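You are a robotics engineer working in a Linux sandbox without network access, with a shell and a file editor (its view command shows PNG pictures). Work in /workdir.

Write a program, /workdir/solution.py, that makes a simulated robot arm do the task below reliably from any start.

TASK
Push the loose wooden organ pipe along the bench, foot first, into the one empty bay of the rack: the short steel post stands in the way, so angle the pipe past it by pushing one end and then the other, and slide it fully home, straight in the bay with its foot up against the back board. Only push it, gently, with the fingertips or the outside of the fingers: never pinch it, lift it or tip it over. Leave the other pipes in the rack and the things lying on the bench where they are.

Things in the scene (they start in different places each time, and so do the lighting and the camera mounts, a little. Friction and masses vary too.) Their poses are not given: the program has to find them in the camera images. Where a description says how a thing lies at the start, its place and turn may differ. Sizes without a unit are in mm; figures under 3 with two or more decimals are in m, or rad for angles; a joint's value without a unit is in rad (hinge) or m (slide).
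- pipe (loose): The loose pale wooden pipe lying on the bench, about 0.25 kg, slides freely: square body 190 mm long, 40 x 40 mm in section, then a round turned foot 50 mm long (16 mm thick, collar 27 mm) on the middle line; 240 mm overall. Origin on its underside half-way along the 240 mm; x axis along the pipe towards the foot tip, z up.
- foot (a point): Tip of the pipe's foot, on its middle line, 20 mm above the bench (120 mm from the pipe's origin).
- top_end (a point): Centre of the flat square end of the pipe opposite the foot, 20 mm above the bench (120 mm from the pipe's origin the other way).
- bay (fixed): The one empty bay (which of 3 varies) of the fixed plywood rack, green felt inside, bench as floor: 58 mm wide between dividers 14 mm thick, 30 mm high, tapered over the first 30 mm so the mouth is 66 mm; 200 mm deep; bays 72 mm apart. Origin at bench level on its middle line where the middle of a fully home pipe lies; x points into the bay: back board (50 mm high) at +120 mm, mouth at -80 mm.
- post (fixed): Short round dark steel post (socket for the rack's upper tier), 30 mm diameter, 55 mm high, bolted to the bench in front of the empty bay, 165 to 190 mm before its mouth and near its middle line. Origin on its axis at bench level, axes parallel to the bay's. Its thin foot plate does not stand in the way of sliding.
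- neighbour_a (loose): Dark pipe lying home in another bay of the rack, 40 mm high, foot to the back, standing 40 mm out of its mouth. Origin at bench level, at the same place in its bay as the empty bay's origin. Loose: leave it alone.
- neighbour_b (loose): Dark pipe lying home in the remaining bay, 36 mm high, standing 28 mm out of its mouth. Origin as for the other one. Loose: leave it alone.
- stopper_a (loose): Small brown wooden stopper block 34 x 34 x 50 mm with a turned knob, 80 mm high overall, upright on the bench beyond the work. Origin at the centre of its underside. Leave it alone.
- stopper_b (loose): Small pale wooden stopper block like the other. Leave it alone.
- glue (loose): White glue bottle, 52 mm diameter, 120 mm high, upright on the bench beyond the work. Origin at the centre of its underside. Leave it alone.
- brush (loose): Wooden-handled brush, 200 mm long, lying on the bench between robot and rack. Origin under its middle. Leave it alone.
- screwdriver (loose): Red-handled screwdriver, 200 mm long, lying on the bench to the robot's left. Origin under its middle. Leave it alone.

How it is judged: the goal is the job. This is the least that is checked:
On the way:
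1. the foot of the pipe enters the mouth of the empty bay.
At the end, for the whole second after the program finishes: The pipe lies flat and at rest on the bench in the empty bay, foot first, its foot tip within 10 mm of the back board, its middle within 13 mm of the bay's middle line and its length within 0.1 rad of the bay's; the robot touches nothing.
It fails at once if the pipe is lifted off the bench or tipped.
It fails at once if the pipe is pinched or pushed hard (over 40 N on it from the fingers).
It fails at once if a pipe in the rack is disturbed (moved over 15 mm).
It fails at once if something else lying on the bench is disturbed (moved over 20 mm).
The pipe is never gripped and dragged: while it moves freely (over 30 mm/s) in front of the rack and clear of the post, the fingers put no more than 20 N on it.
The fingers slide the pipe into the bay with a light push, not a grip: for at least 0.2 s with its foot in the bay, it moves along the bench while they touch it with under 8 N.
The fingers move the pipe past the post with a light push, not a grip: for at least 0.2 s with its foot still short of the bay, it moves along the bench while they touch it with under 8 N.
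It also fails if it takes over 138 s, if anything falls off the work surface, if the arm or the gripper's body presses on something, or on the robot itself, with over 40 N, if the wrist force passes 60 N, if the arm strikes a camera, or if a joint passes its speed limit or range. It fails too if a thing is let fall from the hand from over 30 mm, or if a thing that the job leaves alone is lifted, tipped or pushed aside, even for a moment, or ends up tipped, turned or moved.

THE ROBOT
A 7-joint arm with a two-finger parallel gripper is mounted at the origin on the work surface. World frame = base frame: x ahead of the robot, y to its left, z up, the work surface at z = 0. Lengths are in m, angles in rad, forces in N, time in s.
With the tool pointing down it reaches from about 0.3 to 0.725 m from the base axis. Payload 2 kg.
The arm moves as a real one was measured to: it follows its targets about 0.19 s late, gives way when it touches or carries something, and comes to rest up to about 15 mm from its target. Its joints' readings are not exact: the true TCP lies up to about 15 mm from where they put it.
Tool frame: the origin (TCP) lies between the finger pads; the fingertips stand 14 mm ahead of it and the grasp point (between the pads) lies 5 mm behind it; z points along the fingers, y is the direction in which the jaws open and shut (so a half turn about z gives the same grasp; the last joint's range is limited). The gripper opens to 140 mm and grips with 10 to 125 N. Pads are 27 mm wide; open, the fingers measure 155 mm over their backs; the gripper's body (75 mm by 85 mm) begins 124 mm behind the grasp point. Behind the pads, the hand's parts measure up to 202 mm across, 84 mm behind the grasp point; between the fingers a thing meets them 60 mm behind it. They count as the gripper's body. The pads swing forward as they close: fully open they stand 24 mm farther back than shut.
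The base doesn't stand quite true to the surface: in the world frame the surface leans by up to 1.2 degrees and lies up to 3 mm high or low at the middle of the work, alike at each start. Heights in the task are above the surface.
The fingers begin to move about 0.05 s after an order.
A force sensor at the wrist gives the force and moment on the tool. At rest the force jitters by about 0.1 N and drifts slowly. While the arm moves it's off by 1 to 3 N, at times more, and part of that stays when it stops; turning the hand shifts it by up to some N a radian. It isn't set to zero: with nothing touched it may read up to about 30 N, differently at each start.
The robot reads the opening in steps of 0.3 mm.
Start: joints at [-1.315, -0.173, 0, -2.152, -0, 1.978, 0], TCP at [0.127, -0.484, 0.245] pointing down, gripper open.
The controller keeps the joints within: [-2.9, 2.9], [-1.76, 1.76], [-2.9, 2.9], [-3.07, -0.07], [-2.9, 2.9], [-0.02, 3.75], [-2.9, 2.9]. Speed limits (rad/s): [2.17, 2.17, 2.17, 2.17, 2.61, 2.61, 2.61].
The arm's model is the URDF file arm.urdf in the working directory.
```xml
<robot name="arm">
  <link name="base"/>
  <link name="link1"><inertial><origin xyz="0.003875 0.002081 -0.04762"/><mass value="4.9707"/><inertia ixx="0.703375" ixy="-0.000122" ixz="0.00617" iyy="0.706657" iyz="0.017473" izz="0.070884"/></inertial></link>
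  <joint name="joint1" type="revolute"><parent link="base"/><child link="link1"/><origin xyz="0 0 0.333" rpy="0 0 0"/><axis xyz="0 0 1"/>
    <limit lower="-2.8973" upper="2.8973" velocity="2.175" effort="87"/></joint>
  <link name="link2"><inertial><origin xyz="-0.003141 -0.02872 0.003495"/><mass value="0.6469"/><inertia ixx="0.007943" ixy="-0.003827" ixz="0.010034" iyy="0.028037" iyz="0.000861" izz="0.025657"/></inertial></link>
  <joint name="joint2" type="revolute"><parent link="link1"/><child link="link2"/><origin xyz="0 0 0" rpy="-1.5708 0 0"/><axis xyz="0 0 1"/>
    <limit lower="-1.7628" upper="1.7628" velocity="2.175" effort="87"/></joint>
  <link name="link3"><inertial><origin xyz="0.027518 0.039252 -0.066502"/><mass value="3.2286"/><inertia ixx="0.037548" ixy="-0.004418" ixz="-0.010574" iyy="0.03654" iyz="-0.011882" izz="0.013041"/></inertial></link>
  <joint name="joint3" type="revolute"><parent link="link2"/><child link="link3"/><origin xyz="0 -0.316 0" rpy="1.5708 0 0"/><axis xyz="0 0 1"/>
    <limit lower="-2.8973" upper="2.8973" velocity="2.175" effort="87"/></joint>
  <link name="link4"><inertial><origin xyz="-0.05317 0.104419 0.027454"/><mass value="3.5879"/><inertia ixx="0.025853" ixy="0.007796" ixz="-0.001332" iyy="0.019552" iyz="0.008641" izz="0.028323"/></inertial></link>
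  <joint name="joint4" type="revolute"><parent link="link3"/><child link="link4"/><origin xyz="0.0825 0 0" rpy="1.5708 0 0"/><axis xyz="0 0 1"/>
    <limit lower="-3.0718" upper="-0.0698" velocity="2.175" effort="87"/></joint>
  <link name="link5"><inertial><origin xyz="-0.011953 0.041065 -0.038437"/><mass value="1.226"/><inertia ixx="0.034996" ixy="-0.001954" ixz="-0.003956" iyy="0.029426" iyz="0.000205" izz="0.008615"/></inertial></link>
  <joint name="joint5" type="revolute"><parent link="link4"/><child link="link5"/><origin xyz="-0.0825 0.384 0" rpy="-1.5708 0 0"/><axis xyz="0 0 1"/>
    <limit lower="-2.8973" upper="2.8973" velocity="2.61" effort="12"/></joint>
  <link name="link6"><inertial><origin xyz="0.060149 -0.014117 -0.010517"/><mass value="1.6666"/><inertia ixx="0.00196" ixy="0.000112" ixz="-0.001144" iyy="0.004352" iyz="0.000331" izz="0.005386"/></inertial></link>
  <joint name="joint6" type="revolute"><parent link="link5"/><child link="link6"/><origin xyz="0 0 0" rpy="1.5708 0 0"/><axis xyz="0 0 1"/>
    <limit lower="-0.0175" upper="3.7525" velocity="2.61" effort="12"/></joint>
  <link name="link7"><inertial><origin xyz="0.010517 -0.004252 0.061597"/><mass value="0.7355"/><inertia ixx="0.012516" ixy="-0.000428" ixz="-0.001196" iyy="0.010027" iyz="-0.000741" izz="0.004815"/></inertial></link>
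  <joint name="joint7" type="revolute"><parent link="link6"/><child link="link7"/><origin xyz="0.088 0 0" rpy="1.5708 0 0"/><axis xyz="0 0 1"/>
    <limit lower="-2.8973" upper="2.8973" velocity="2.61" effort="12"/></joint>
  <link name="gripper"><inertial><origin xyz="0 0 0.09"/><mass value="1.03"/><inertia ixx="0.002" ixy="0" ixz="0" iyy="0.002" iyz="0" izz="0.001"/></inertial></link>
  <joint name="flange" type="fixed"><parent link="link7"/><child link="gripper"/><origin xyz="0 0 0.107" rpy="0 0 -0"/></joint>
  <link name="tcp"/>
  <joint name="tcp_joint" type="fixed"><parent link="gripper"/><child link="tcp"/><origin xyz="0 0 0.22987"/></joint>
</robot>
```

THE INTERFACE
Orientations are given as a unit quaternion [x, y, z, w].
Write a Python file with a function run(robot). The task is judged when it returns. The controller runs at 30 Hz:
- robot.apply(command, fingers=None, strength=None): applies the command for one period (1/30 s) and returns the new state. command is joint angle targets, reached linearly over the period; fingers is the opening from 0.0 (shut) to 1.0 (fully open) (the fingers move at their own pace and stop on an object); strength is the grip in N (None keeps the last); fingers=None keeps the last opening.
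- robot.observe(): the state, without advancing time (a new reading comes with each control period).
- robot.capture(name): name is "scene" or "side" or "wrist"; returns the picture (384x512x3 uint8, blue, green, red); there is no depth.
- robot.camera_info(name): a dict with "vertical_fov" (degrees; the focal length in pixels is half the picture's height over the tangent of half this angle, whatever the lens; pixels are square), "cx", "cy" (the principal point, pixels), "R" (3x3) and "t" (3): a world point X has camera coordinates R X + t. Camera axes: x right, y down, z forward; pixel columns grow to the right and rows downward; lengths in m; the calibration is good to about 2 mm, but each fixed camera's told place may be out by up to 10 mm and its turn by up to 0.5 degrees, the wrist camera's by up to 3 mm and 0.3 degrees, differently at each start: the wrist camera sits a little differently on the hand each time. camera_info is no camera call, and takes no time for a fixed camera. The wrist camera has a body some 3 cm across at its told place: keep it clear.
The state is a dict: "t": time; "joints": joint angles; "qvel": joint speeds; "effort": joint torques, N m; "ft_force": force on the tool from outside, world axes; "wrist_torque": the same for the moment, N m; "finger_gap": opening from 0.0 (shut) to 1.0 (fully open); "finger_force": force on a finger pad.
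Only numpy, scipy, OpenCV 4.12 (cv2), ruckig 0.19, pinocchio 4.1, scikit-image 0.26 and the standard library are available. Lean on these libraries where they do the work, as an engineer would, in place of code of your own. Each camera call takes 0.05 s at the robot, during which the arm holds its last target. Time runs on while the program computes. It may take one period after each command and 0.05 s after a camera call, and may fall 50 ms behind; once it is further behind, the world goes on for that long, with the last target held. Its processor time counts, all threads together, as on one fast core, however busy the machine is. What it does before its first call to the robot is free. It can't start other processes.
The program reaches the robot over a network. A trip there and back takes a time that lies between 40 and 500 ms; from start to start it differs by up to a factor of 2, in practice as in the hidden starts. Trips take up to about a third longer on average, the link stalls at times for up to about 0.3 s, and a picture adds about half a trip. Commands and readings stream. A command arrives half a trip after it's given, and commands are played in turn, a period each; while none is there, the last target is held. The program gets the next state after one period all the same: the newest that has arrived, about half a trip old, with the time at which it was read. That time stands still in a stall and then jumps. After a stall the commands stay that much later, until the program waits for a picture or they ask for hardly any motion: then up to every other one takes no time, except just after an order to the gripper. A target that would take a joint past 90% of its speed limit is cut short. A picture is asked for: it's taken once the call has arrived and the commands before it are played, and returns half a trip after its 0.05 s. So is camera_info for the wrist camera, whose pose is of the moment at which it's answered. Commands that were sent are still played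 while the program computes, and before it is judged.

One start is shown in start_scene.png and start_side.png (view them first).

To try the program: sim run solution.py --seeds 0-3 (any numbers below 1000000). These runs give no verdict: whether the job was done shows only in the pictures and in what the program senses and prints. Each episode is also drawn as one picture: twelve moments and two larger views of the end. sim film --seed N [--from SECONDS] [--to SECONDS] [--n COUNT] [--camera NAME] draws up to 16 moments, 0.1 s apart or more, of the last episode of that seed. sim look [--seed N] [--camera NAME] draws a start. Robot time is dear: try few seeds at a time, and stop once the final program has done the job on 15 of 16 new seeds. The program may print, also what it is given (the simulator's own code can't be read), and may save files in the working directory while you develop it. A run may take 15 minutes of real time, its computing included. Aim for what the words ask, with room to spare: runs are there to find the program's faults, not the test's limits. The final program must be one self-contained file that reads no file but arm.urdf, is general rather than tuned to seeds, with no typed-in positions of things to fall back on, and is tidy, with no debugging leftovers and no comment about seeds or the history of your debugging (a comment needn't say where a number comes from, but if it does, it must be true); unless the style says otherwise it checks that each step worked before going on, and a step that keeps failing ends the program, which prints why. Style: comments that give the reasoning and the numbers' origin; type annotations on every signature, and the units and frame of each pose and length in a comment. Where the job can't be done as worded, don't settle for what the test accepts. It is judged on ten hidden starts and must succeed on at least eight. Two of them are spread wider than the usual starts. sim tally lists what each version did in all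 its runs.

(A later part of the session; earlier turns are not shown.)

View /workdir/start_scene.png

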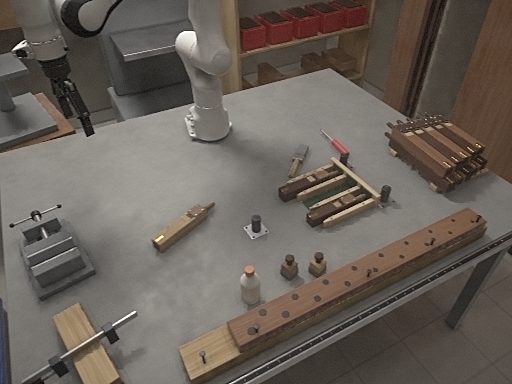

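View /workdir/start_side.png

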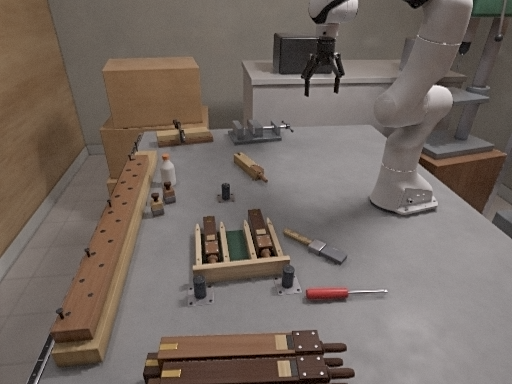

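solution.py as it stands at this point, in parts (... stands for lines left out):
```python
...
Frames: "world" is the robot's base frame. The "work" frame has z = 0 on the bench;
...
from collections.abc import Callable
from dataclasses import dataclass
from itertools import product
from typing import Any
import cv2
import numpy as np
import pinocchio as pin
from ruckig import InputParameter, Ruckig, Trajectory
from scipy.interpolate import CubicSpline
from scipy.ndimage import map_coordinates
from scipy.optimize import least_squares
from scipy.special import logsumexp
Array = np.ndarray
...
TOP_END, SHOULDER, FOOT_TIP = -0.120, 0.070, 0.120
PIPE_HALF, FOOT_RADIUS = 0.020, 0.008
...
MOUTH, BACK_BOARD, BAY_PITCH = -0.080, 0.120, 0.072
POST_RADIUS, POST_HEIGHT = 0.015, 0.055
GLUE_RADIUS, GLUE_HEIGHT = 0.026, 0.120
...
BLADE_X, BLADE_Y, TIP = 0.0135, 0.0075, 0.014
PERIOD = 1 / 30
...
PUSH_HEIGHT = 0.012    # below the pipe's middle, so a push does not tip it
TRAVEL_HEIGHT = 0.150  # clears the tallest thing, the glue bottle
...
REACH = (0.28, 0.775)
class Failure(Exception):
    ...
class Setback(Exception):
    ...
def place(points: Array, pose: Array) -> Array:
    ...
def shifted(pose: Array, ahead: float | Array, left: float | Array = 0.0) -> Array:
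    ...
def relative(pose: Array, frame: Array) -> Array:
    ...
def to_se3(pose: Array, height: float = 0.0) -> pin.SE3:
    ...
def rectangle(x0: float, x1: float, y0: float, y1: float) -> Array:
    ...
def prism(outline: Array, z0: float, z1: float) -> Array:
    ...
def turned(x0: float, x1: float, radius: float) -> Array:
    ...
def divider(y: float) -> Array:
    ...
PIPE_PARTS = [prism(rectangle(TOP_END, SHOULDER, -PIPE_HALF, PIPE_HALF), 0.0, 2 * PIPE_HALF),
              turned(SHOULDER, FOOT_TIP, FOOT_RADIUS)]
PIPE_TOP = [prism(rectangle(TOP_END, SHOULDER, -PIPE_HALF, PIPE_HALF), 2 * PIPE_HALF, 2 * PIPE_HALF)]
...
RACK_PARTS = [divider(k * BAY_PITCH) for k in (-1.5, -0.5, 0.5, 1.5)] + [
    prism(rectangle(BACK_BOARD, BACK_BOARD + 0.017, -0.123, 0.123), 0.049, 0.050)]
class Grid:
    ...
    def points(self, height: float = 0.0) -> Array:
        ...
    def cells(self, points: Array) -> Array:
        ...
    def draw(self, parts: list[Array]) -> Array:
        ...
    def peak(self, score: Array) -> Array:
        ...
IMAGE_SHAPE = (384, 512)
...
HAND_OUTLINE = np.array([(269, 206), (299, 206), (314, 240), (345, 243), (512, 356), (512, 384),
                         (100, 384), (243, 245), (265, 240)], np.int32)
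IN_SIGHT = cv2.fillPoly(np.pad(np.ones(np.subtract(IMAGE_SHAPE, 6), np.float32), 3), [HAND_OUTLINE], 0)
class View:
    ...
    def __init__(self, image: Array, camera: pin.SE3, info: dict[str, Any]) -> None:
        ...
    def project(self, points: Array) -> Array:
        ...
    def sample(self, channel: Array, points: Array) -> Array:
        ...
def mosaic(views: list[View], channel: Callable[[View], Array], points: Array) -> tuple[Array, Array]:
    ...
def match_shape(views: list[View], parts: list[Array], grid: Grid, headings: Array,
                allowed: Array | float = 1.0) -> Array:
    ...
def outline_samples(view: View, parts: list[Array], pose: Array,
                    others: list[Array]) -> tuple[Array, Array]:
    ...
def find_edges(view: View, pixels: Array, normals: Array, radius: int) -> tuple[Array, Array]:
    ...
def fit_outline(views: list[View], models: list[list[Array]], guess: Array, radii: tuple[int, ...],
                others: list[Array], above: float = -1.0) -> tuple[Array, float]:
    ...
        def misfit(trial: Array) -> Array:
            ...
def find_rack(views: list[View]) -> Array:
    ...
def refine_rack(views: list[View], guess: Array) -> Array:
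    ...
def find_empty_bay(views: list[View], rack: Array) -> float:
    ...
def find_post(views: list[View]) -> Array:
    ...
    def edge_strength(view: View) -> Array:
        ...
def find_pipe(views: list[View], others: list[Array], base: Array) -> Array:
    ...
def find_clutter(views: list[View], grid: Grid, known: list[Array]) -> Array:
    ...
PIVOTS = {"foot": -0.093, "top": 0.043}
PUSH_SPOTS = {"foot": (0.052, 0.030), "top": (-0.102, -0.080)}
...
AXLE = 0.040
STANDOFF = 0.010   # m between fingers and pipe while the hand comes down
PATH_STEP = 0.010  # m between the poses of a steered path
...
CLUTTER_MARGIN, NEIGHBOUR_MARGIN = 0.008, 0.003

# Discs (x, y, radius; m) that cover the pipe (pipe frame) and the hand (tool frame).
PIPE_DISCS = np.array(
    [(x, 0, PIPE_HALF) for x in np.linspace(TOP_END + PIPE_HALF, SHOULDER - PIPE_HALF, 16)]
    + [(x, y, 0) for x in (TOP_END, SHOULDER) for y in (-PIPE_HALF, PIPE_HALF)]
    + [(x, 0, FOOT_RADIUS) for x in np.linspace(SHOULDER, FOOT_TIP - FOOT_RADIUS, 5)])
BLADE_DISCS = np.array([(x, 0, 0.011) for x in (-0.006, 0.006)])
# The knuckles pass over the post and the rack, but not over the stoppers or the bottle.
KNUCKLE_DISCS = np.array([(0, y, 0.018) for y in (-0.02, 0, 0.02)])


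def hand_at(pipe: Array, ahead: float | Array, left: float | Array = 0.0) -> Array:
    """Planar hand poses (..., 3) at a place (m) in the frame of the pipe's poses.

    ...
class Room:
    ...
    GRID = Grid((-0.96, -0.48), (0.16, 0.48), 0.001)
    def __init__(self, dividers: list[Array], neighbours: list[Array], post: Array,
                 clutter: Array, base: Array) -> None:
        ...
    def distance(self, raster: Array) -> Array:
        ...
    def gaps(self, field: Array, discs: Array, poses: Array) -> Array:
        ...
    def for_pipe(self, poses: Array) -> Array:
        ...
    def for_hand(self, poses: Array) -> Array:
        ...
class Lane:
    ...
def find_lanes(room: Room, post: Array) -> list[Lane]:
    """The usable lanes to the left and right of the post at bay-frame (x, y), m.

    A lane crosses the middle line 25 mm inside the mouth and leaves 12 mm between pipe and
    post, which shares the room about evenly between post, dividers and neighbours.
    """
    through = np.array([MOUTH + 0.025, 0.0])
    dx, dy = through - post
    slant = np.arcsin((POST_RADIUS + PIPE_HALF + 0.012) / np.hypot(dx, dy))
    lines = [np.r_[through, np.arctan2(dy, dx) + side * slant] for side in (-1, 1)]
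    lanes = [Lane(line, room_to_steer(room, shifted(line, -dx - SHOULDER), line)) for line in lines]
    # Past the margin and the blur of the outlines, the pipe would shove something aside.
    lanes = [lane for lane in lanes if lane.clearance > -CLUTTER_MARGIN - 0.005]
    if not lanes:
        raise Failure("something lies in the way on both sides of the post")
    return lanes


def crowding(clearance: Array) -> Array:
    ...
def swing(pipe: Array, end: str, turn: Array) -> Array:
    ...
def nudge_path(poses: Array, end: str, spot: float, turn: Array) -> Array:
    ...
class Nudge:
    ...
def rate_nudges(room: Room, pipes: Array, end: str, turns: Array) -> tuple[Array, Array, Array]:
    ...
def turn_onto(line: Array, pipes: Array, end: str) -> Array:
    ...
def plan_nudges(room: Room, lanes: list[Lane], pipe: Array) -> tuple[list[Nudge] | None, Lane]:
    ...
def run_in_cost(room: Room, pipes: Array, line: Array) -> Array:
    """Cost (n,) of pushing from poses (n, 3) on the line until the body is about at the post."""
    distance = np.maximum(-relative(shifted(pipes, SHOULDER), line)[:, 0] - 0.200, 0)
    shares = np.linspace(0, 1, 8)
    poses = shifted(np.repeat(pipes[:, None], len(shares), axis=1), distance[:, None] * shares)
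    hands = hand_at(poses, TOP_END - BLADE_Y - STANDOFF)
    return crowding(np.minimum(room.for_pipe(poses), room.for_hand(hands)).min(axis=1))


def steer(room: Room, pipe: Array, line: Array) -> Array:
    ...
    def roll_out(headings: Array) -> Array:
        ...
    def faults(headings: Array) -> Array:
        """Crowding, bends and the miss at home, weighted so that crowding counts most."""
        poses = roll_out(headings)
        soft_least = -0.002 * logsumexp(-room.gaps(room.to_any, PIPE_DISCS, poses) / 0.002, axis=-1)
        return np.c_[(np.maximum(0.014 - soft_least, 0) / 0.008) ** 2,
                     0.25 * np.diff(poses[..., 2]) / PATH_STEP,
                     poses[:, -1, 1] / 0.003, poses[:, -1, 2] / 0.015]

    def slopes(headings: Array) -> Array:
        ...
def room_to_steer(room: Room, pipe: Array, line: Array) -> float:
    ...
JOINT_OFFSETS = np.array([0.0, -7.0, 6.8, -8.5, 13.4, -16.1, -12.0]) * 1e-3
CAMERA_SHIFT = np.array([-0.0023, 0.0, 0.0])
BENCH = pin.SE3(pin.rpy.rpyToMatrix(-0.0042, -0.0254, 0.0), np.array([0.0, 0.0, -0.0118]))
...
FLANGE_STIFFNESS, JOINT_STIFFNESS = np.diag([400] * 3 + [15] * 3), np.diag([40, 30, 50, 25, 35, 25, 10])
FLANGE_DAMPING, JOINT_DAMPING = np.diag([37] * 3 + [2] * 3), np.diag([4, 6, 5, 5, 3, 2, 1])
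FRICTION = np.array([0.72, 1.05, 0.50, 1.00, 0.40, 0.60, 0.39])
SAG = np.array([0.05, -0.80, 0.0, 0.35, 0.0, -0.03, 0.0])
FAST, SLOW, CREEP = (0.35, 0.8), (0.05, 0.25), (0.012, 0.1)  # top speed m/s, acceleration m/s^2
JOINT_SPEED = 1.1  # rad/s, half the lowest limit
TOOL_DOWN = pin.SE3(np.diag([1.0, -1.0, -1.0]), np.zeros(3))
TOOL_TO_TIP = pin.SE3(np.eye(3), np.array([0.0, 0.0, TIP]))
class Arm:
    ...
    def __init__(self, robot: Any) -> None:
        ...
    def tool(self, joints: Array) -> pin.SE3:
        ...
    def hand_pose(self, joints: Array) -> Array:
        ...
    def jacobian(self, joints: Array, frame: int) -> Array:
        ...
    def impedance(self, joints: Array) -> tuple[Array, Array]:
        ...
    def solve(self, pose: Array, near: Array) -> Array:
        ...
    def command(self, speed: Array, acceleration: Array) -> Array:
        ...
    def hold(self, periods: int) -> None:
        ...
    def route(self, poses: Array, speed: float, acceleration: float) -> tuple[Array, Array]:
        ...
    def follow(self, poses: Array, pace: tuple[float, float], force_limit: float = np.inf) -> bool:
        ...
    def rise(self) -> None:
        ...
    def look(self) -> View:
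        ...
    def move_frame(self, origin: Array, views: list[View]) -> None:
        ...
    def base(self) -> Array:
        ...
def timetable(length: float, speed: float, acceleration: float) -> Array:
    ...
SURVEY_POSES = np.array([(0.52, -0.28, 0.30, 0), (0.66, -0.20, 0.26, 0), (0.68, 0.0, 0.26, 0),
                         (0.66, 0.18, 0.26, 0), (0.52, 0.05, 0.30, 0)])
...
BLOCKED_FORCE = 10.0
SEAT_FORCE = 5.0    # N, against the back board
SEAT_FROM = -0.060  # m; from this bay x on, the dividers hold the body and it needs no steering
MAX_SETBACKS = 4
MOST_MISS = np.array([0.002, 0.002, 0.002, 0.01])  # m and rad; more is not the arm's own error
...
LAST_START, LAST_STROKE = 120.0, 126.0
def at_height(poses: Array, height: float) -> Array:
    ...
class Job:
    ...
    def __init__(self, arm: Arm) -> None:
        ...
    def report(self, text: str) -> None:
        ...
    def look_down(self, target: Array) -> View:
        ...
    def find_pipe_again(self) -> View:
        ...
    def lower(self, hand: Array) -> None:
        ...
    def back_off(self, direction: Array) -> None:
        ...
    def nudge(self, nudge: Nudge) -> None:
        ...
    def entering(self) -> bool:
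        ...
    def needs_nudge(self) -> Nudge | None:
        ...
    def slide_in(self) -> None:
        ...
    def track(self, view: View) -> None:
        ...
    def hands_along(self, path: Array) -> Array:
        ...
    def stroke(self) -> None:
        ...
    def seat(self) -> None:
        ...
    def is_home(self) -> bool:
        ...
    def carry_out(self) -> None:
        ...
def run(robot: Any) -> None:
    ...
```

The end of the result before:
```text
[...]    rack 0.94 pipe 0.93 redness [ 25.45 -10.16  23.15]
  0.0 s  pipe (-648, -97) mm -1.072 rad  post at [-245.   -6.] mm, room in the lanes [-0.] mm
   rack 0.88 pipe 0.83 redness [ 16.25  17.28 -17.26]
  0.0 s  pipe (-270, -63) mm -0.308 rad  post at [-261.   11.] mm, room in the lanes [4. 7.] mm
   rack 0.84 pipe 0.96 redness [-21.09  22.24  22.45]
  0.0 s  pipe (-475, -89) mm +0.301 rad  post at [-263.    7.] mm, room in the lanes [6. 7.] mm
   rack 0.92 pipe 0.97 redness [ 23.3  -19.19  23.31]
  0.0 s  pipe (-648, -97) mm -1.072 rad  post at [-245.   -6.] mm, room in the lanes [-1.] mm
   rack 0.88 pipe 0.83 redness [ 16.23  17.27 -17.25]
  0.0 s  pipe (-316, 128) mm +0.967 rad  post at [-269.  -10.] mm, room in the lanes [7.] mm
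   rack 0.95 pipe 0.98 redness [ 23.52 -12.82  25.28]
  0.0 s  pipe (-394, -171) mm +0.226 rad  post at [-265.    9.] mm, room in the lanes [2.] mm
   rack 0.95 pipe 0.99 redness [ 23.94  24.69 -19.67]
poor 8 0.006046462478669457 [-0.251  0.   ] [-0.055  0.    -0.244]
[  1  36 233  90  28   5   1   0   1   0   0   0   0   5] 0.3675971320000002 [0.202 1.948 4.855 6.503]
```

```bash
cd /workdir; python3 - <<'E'
s=open('solution.py').read()
def rep(a,b,n=1):
    global s
    assert s.count(a)==n,a
    s=s.replace(a,b)
rep('''# The knuckles pass''','''# The pipe with the blade against its top end, pipe frame.
PUSHED_DISCS = np.vstack([PIPE_DISCS, BLADE_DISCS[:, [1, 0, 2]] + (TOP_END - BLADE_Y, 0, 0)])
# The knuckles pass''')
rep('room.gaps(room.to_any, PIPE_DISCS, poses) / 0.002','room.gaps(room.to_any, PUSHED_DISCS, poses) / 0.002')
rep('shifted(line, -dx - SHOULDER)','shifted(line, -dx)')
rep('''until the body is about at the post."""
    distance = np.maximum(-relative(shifted(pipes, SHOULDER), line)[:, 0] - 0.200, 0)''','''until the middle is about at the post."""
    distance = np.maximum(-relative(pipes, line)[:, 0] - 0.200, 0)''')
open('solution.py','w').write(s)
E
cat > t8.py <<'E'
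from solution import *
np.set_printoptions(suppress=True,precision=1,linewidth=200)
rp=RACK_PARTS;nb=[place(PIPE_PARTS[0],np.array([0,y,0])) for y in(-.072,.072)];cl=np.zeros((281,241),np.uint8);cl[0,0]=1
for post in [(-.245,0),(-.244,-.008),(-.245,-.014),(-.255,-.012),(-.27,0)]:
    post=np.array(post);room=Room(rp[:-1],nb,post,cl,np.array([-.15,.55]))
    for l in find_lanes(room,post):
        p=steer(room,shifted(l.line,-.35),l.line)
        print(post*1e3,round(l.line[2],3),round(l.clearance*1e3,1),'far: pipe %.1f hand %.1f'%(room.for_pipe(p).min()*1e3,room.for_hand(hand_at(p,-.1275)).min()*1e3),'maxhead %.2f curv %.1f'%(abs(p[:,2]).max(),abs(np.diff(p[:,2])).max()*100),'nb %.1f'%(1e3*room.gaps(room.distance(room.GRID.draw(nb)),PIPE_DISCS,p).min()))
E
python3 t8.py; python3 mc.py
```

```text
[-245.    0.] -0.25 3.9 far: pipe 6.0 hand 1.7 maxhead 0.25 curv 6.9 nb 14.7
[-245.    0.] 0.25 4.4 far: pipe 6.0 hand 1.7 maxhead 0.25 curv 6.9 nb 14.7
[-244.   -8.] -0.209 6.6 far: pipe 6.8 hand 3.4 maxhead 0.21 curv 5.7 nb 17.8
[-244.   -8.] 0.293 0.8 far: pipe 4.7 hand -2.5 maxhead 0.29 curv 8.0 nb 11.2
[-245.  -14.] -0.176 7.0 far: pipe 7.1 hand 6.2 maxhead 0.18 curv 4.8 nb 20.0
[-245.  -14.] 0.323 -0.2 far: pipe 4.1 hand -12.5 maxhead 0.34 curv 7.5 nb 9.9
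[-255.  -12.] -0.177 7.0 far: pipe 7.1 hand 12.1 maxhead 0.18 curv 4.9 nb 20.0
[-255.  -12.] 0.297 3.9 far: pipe 5.5 hand -3.7 maxhead 0.31 curv 7.6 nb 12.0
[-270.    0.] -0.22 6.8 far: pipe 6.6 hand 15.0 maxhead 0.22 curv 6.0 nb 17.0
[-270.    0.] 0.22 6.8 far: pipe 6.7 hand 15.0 maxhead 0.22 curv 6.0 nb 17.0
[  2  40 224  96  29   4   1   0   0   0   0   0   0   4] 0.3653907009999955 [2.132 3.587 5.309 6.573]
```

```bash
cd /workdir; cat solution.py wrap.txt > dev.py; (sim run dev.py --seeds 14 > o1 & sim run dev.py --seeds 4 > o2 & sim run dev.py --seeds 34-35 > o3; wait); cat o1 o2 o3 | cut -c1-170
```

```text
seed 14: ran (98.68 s, 2.58 s of it while the program computed)
  peaks (forces smoothed over 0.04 s; joint_speed as a share of its limit): {'wrist_N': 5.43, 'joint_speed': 0.44}
  printed:
     12.6 s  pipe (-648, -97) mm -1.072 rad  post at [-245.   -6.] mm, room in the lanes [-10.  -0.] mm
         seen [ -647.   -97. -1073.] dev [ 1.   0.9 -0.7]
     16.3 s  pipe (-647, -97) mm -1.073 rad  pushing the foot end round by +0.70 rad
         seen [-606.  -50. -365.] dev [-0.5 -0.7  7.7]
     26.8 s  pipe (-606, -50) mm -0.365 rad  pushing the top end round by +1.00 rad
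         seen [-600.  -88.  642.] dev [1.8 2.9 6.8]
     39.7 s  pipe (-600, -88) mm +0.642 rad  pushing the foot end round by -0.62 rad
         seen [-582. -140.   19.] dev [-0.6  1.4 -5.6]
     50.3 s  pipe (-582, -140) mm +0.019 rad  pushing the top end round by +0.27 rad
         seen [-581. -149.  291.] dev [0.4 2.3 0.8]
     59.4 s  pipe (-581, -149) mm +0.291 rad  sliding it in
         trk t=63.4 [-581. -148.  294.] dev [0.1 0.4 2. ] hand [-136.7    0.9    0.2] err [0.5 1.2 0.7 2.2] clr 133.6
         trk t=66.4 [-506. -124.  284.] dev [ 0.   1.2 -2. ] hand [-127.5   -0.8    3.9] err [-1.6 -0.7 -1.3  1.7] clr 135.8
         trk t=69.2 [-430. -102.  265.] dev [-0.   0.1 -2.3] hand [-127.5   -1.3    5.8] err [-1.6 -0.7 -1.   1.3] clr 78.4
         trk t=71.6 [-371.  -86.  254.] dev [ 0.  -0.1 -3.6] hand [-127.5   -1.8    8.8] err [-1.4 -0.8 -0.8  0.6] clr 32.1
         trk t=73.6 [-323.  -74.  250.] dev [-0.1 -0.1 -2.9] hand [-127.4   -2.1   10.9] err [-1.2 -0.9 -0.6 -0.1] clr 19.5
         trk t=75.5 [-284.  -64.  239.] dev [ 0.  -0.1  0.5] hand [-127.5   -2.     9.6] err [-1.  -0.9 -0.4 -0.9] clr 11.8
         trk t=77.2 [-254.  -57.  267.] dev [-0.  -0.2 -0.4] hand [-127.5   -1.9    9.4] err [-0.8 -0.9 -0.3 -1.6] clr 12.2
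         trk t=79.0 [-225.  -50.  287.] dev [-0.1 -0.2 -0.9] hand [-127.4   -1.8    9.3] err [-0.6 -0.9 -0.2 -2.6] clr 13.1
         trk t=80.8 [-196.  -42.  309.] dev [-0.2  0.   8.7] hand [-127.4   -0.8   -0.5] err [-0.4 -0.9 -0.2 -3.6] clr 9.7
         trk t=82.5 [-168.  -32.  264.] dev [ 0.1 -0.1  1.1] hand [-127.6   -0.5   -2.5] err [-0.1 -0.8 -0.1 -4.5] clr 9.0
         trk t=84.2 [-138.  -24.  241.] dev [ -0.1  -0.5 -10.2] hand [-127.4   -1.2    6.9] err [ 0.3 -0.6 -0.  -5.3] clr 3.1
         trk t=86.0 [-109.  -16.  208.] dev [ 0.  -0.4  0. ] hand [-127.5   -0.7    6.1] err [ 0.4 -0.5  0.1 -6. ] clr 2.1
         trk t=87.8 [-80.  -8. 109.] dev [ 0.2 -0.2  3.1] hand [-127.7    0.     2.7] err [ 0.2 -0.3  0.4 -6.4] clr 4.3
         trk t=89.5 [-51.  -3.  78.] dev [0.1 1.1 3.5] hand [-127.6   -0.3   -0.7] err [-0.1 -0.1  0.7 -6.3] clr 3.4
     89.5 s  pipe (-51, -3) mm +0.078 rad  seating it
         seen [ 1.  1. -1.] dev [ 0.7 -0.9 -1.3]
     96.8 s  pipe (1, 1) mm -0.001 rad  gap to the back board -0.1 mm
    Done: the pipe is home.
    d/run_1799220335435.pkl
seed 14 drawn, picture: /workdir/pics/film_25_14.png
1 run
seed 4: ran (69.38 s, 1.04 s of it while the program computed)
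  peaks (forces smoothed over 0.04 s; joint_speed as a share of its limit): {'wrist_N': 3.81, 'joint_speed': 0.4}
  printed:
     13.0 s  pipe (-335, -83) mm +0.068 rad  post at [-244.   -8.] mm, room in the lanes [7. 1.] mm
         seen [-336.  -83.   68.] dev [-0.7  0.6 -0.6]
     15.6 s  pipe (-336, -83) mm +0.068 rad  pushing the top end round by +0.15 rad
         seen [-336.  -88.  203.] dev [ -0.3   1.  -15. ]
     23.9 s  pipe (-336, -88) mm +0.203 rad  pushing the foot end round by +0.05 rad
         seen [-337.  -82.  264.] dev [-0.3  1.1  7.7]
     30.9 s  pipe (-337, -82) mm +0.264 rad  pushing the top end round by +0.04 rad
         seen [-337.  -83.  287.] dev [  0.1   0.9 -17.6]
     38.8 s  pipe (-337, -83) mm +0.287 rad  sliding it in
         trk t=42.7 [-338.  -82.  289.] dev [-0.9  1.8  2.9] hand [-137.5    0.3   -1.7] err [-1.3  1.3  0.7  1.2] clr 20.8
         trk t=44.8 [-302.  -70.  278.] dev [-0.5  1.   5.8] hand [-127.    -0.2   -6.1] err [-1.3 -0.6 -0.9  1.4] clr 8.5
         trk t=46.8 [-263.  -58.  247.] dev [0.7 0.3 4.8] hand [-128.2    0.1  -11.5] err [-1.4 -0.6 -0.8  0.9] clr 8.3
         trk t=48.7 [-234.  -51.  254.] dev [ 0.1 -0.4 -3.6] hand [-127.6   -0.1   -8. ] err [-0.9 -0.7 -0.7  0.7] clr 9.0
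         trk t=50.5 [-204.  -44.  289.] dev [ 0.7  0.  -0.1] hand [-128.2   -0.2   -8.6] err [-1.  -0.8 -0.6  0. ] clr 10.9
         trk t=52.2 [-175.  -36.  290.] dev [ 0.1 -0.3 -5.4] hand [-127.6   -0.7   -3.8] err [-0.7 -0.9 -0.6 -0.6] clr 8.3
         trk t=54.0 [-146.  -28.  282.] dev [-0.1 -0.9 -8.6] hand [-127.4   -0.9    4. ] err [-0.5 -0.8 -0.5 -1.3] clr 4.3
         trk t=55.8 [-116.  -20.  306.] dev [-0.  -0.3 10.2] hand [-127.5    0.6   -6.6] err [-0.2 -0.8 -0.5 -1.8] clr 3.2
         trk t=58.1 [-88.  -7. 120.] dev [ 0.4 -0.7 -6.5] hand [-128.     0.6   -1. ] err [-0.1 -0.6 -0.3 -2.6] clr 5.8
         trk t=60.0 [-58.  -0.  29.] dev [0.2 0.9 5.7] hand [-127.7    0.7   -7.8] err [ 0.  -0.4 -0.1 -3.7] clr 7.4
     60.0 s  pipe (-58, -0) mm +0.029 rad  seating it
         seen [ 3. -0. -7.] dev [ 0.8 -1.1 -7. ]
     67.4 s  pipe (3, -0) mm -0.007 rad  gap to the back board -1.8 mm
    Done: the pipe is home.
    d/run_1799220318386.pkl
seed 4 drawn, picture: /workdir/pics/film_24_4.png
1 run
seed 34: ran (74.87 s, 0.85 s of it while the program computed)
  peaks (forces smoothed over 0.04 s; joint_speed as a share of its limit): {'wrist_N': 4.93, 'joint_speed': 0.43}
  printed:
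     14.1 s  pipe (-424, -14) mm -0.559 rad  post at [-266.   -3.] mm, room in the lanes [7. 7.] mm
         seen [-424.  -14. -559.] dev [-0.3  0.2 -0.3]
     17.4 s  pipe (-424, -14) mm -0.559 rad  pushing the foot end round by +0.79 rad
         seen [-413.   56.  245.] dev [-0.8 -0.9  9.8]
     28.3 s  pipe (-413, 56) mm +0.245 rad  pushing the top end round by -0.46 rad
         seen [-414.   76. -220.] dev [-0.4 -0.  -4.5]
     38.2 s  pipe (-414, 76) mm -0.220 rad  sliding it in
         trk t=42.3 [-415.   77. -222.] dev [-1.1  0.5 -1.7] hand [-137.3    0.6    8.2] err [-0.6  1.5  0.9  6.6] clr 44.8
         trk t=45.0 [-358.   67. -197.] dev [-0.6  2.6 13. ] hand [-126.9    0.2    0.7] err [-1.8  0.9  0.5  5.5] clr 27.3
         trk t=47.4 [-309.   57. -228.] dev [-0.4 -0.7 -4.8] hand [-127.1   -0.2    4.6] err [-1.7  0.4  0.9  4.6] clr 13.6
         trk t=49.6 [-271.   47. -223.] dev [-0.5 -0.3  1.4] hand [-127.    -0.1    2. ] err [-1.6 -0.   1.3  3.3] clr 13.1
         trk t=51.5 [-242.   40. -221.] dev [-0.4 -0.4  2. ] hand [-127.1    0.3   -1.2] err [-1.5 -0.4  1.6  2. ] clr 12.7
         trk t=53.4 [-213.   33. -210.] dev [-0.4 -0.3 -1.5] hand [-127.1    0.1   -0.9] err [-1.1 -0.7  1.8  0.9] clr 11.7
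         trk t=55.4 [-184.   27. -211.] dev [-1.  -0.3 -2.1] hand [-126.5    0.1   -0.4] err [-0.9 -0.9  1.9 -0.7] clr 11.3
         trk t=57.3 [-155.   20. -209.] dev [-0.5 -0.4 -3.8] hand [-127.    -0.2    2. ] err [-0.4 -1.1  1.3 -2.1] clr 8.5
         trk t=59.2 [-125.   15. -218.] dev [-0.6  0.9  4.7] hand [-126.9    0.3   -3.8] err [ 0.4 -0.5  0.8 -3.2] clr 7.5
         trk t=61.4 [-96.   4. -85.] dev [-0.  -0.5 -1. ] hand [-127.5    0.2   -5.1] err [ 0.7 -1.   1.2 -5.5] clr 7.6
         trk t=63.5 [-67.  -1.  -2.] dev [-0.2 -0.8 -4. ] hand [-127.3    0.    -1.5] err [ 0.7 -1.4  1.6 -5.9] clr 7.9
         trk t=65.4 [-37.  -2.  21.] dev [-0.6 -0.3  5.7] hand [-126.9    0.8   -7. ] err [ 0.5 -1.8  1.6 -5.8] clr 6.9
     65.4 s  pipe (-37, -2) mm +0.021 rad  seating it
         seen [ 1.  0. -1.] dev [ 0.5  1.  -1. ]
     72.8 s  pipe (1, 0) mm -0.001 rad  gap to the back board -0.6 mm
    Done: the pipe is home.
    d/run_1799220321552.pkl
seed 35: ran (83.79 s, 1.12 s of it while the program computed)
  peaks (forces smoothed over 0.04 s; joint_speed as a share of its limit): {'wrist_N': 3.8, 'joint_speed': 0.43}
  printed:
     14.3 s  pipe (-623, 46) mm +0.283 rad  post at [-254.    2.] mm, room in the lanes [6. 6.] mm
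         seen [-622.   47.  283.] dev [ 0.5  0.6 -0.7]
     18.0 s  pipe (-622, 47) mm +0.283 rad  pushing the top end round by -1.09 rad
         seen [-611.   92. -802.] dev [-1.6  1.2  8.3]
     31.1 s  pipe (-611, 92) mm -0.802 rad  pushing the foot end round by +0.54 rad
         seen [-585.  135. -247.] dev [ 0.4 -0.2 11. ]
     40.7 s  pipe (-585, 135) mm -0.247 rad  sliding it in
         trk t=44.7 [-586.  137. -246.] dev [-0.9  1.8  1.1] hand [-137.1   -0.1    5.6] err [-0.1  1.7  0.8  6.7] clr 224.6
         trk t=47.9 [-509.  121. -239.] dev [-0.3  3.4 15. ] hand [-127.2   -1.    -3.1] err [-1.6  1.   0.1  6.4] clr 150.2
         trk t=50.9 [-431.  101. -260.] dev [ 0.3 -0.3 -0.3] hand [-127.8   -0.9   -3.8] err [-1.5  0.7  0.4  5.3] clr 75.7
         trk t=53.5 [-373.   85. -265.] dev [-0.1 -0.4  0.1] hand [-127.4   -0.9   -5.5] err [-1.3  0.3  0.5  3.7] clr 32.2
         trk t=55.9 [-326.   72. -271.] dev [-0.5 -0.4 -3.4] hand [-127.    -1.    -4.2] err [-1.2  0.2  0.6  1.6] clr 18.5
         trk t=58.1 [-287.   61. -265.] dev [-0.5 -0.3 -0.5] hand [-127.    -1.    -4.8] err [-0.5 -0.2  0.7  0.5] clr 12.9
         trk t=60.0 [-258.   53. -262.] dev [-0.2 -0.  -0.9] hand [-127.3   -1.    -5.3] err [-0.3 -0.2  0.8 -1. ] clr 12.9
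         trk t=62.0 [-229.   45. -263.] dev [-0.3 -0.2 -2.4] hand [-127.2   -1.2   -4.3] err [-0.  -0.3  0.8 -2.4] clr 12.8
         trk t=64.0 [-200.   36. -260.] dev [-0.3 -0.8  1.3] hand [-127.2   -1.1   -6.6] err [ 0.2 -1.2  0.8 -3.5] clr 12.3
         trk t=65.9 [-171.   28. -260.] dev [-0.3 -0.8 -1.8] hand [-127.2   -1.    -6.2] err [ 0.6 -1.8  0.9 -4.9] clr 11.5
         trk t=67.8 [-142.   21. -230.] dev [-0.2  1.2  2.9] hand [-127.3   -0.7   -9.4] err [ 0.8 -0.8  1.  -5.2] clr 7.0
         trk t=69.7 [-113.   14. -214.] dev [-0.4  0.3  6.7] hand [-127.1   -0.2  -16.3] err [ 0.7 -0.7  1.2 -5.3] clr 5.7
         trk t=72.0 [-85.   5. -72.] dev [-0.4  0.7  3.5] hand [-127.1   -0.3  -16. ] err [ 0.6 -0.6  1.5 -5.9] clr 6.3
         trk t=74.0 [-56.   2. -30.] dev [-0.5 -0.2  3.5] hand [-127.     0.1  -14.9] err [ 0.5 -0.8  1.7 -5.3] clr 7.5
     74.0 s  pipe (-56, 2) mm -0.030 rad  seating it
         seen [ 3. -1. -0.] dev [ 0.8 -0.8 -0. ]
     81.7 s  pipe (3, -1) mm -0.000 rad  gap to the back board -1.3 mm
    Done: the pipe is home.
    d/run_1799220327433.pkl
seed 34 drawn, picture: /workdir/pics/film_26_34.png
seed 35 drawn, picture: /workdir/pics/film_26_35.png
2 run
```

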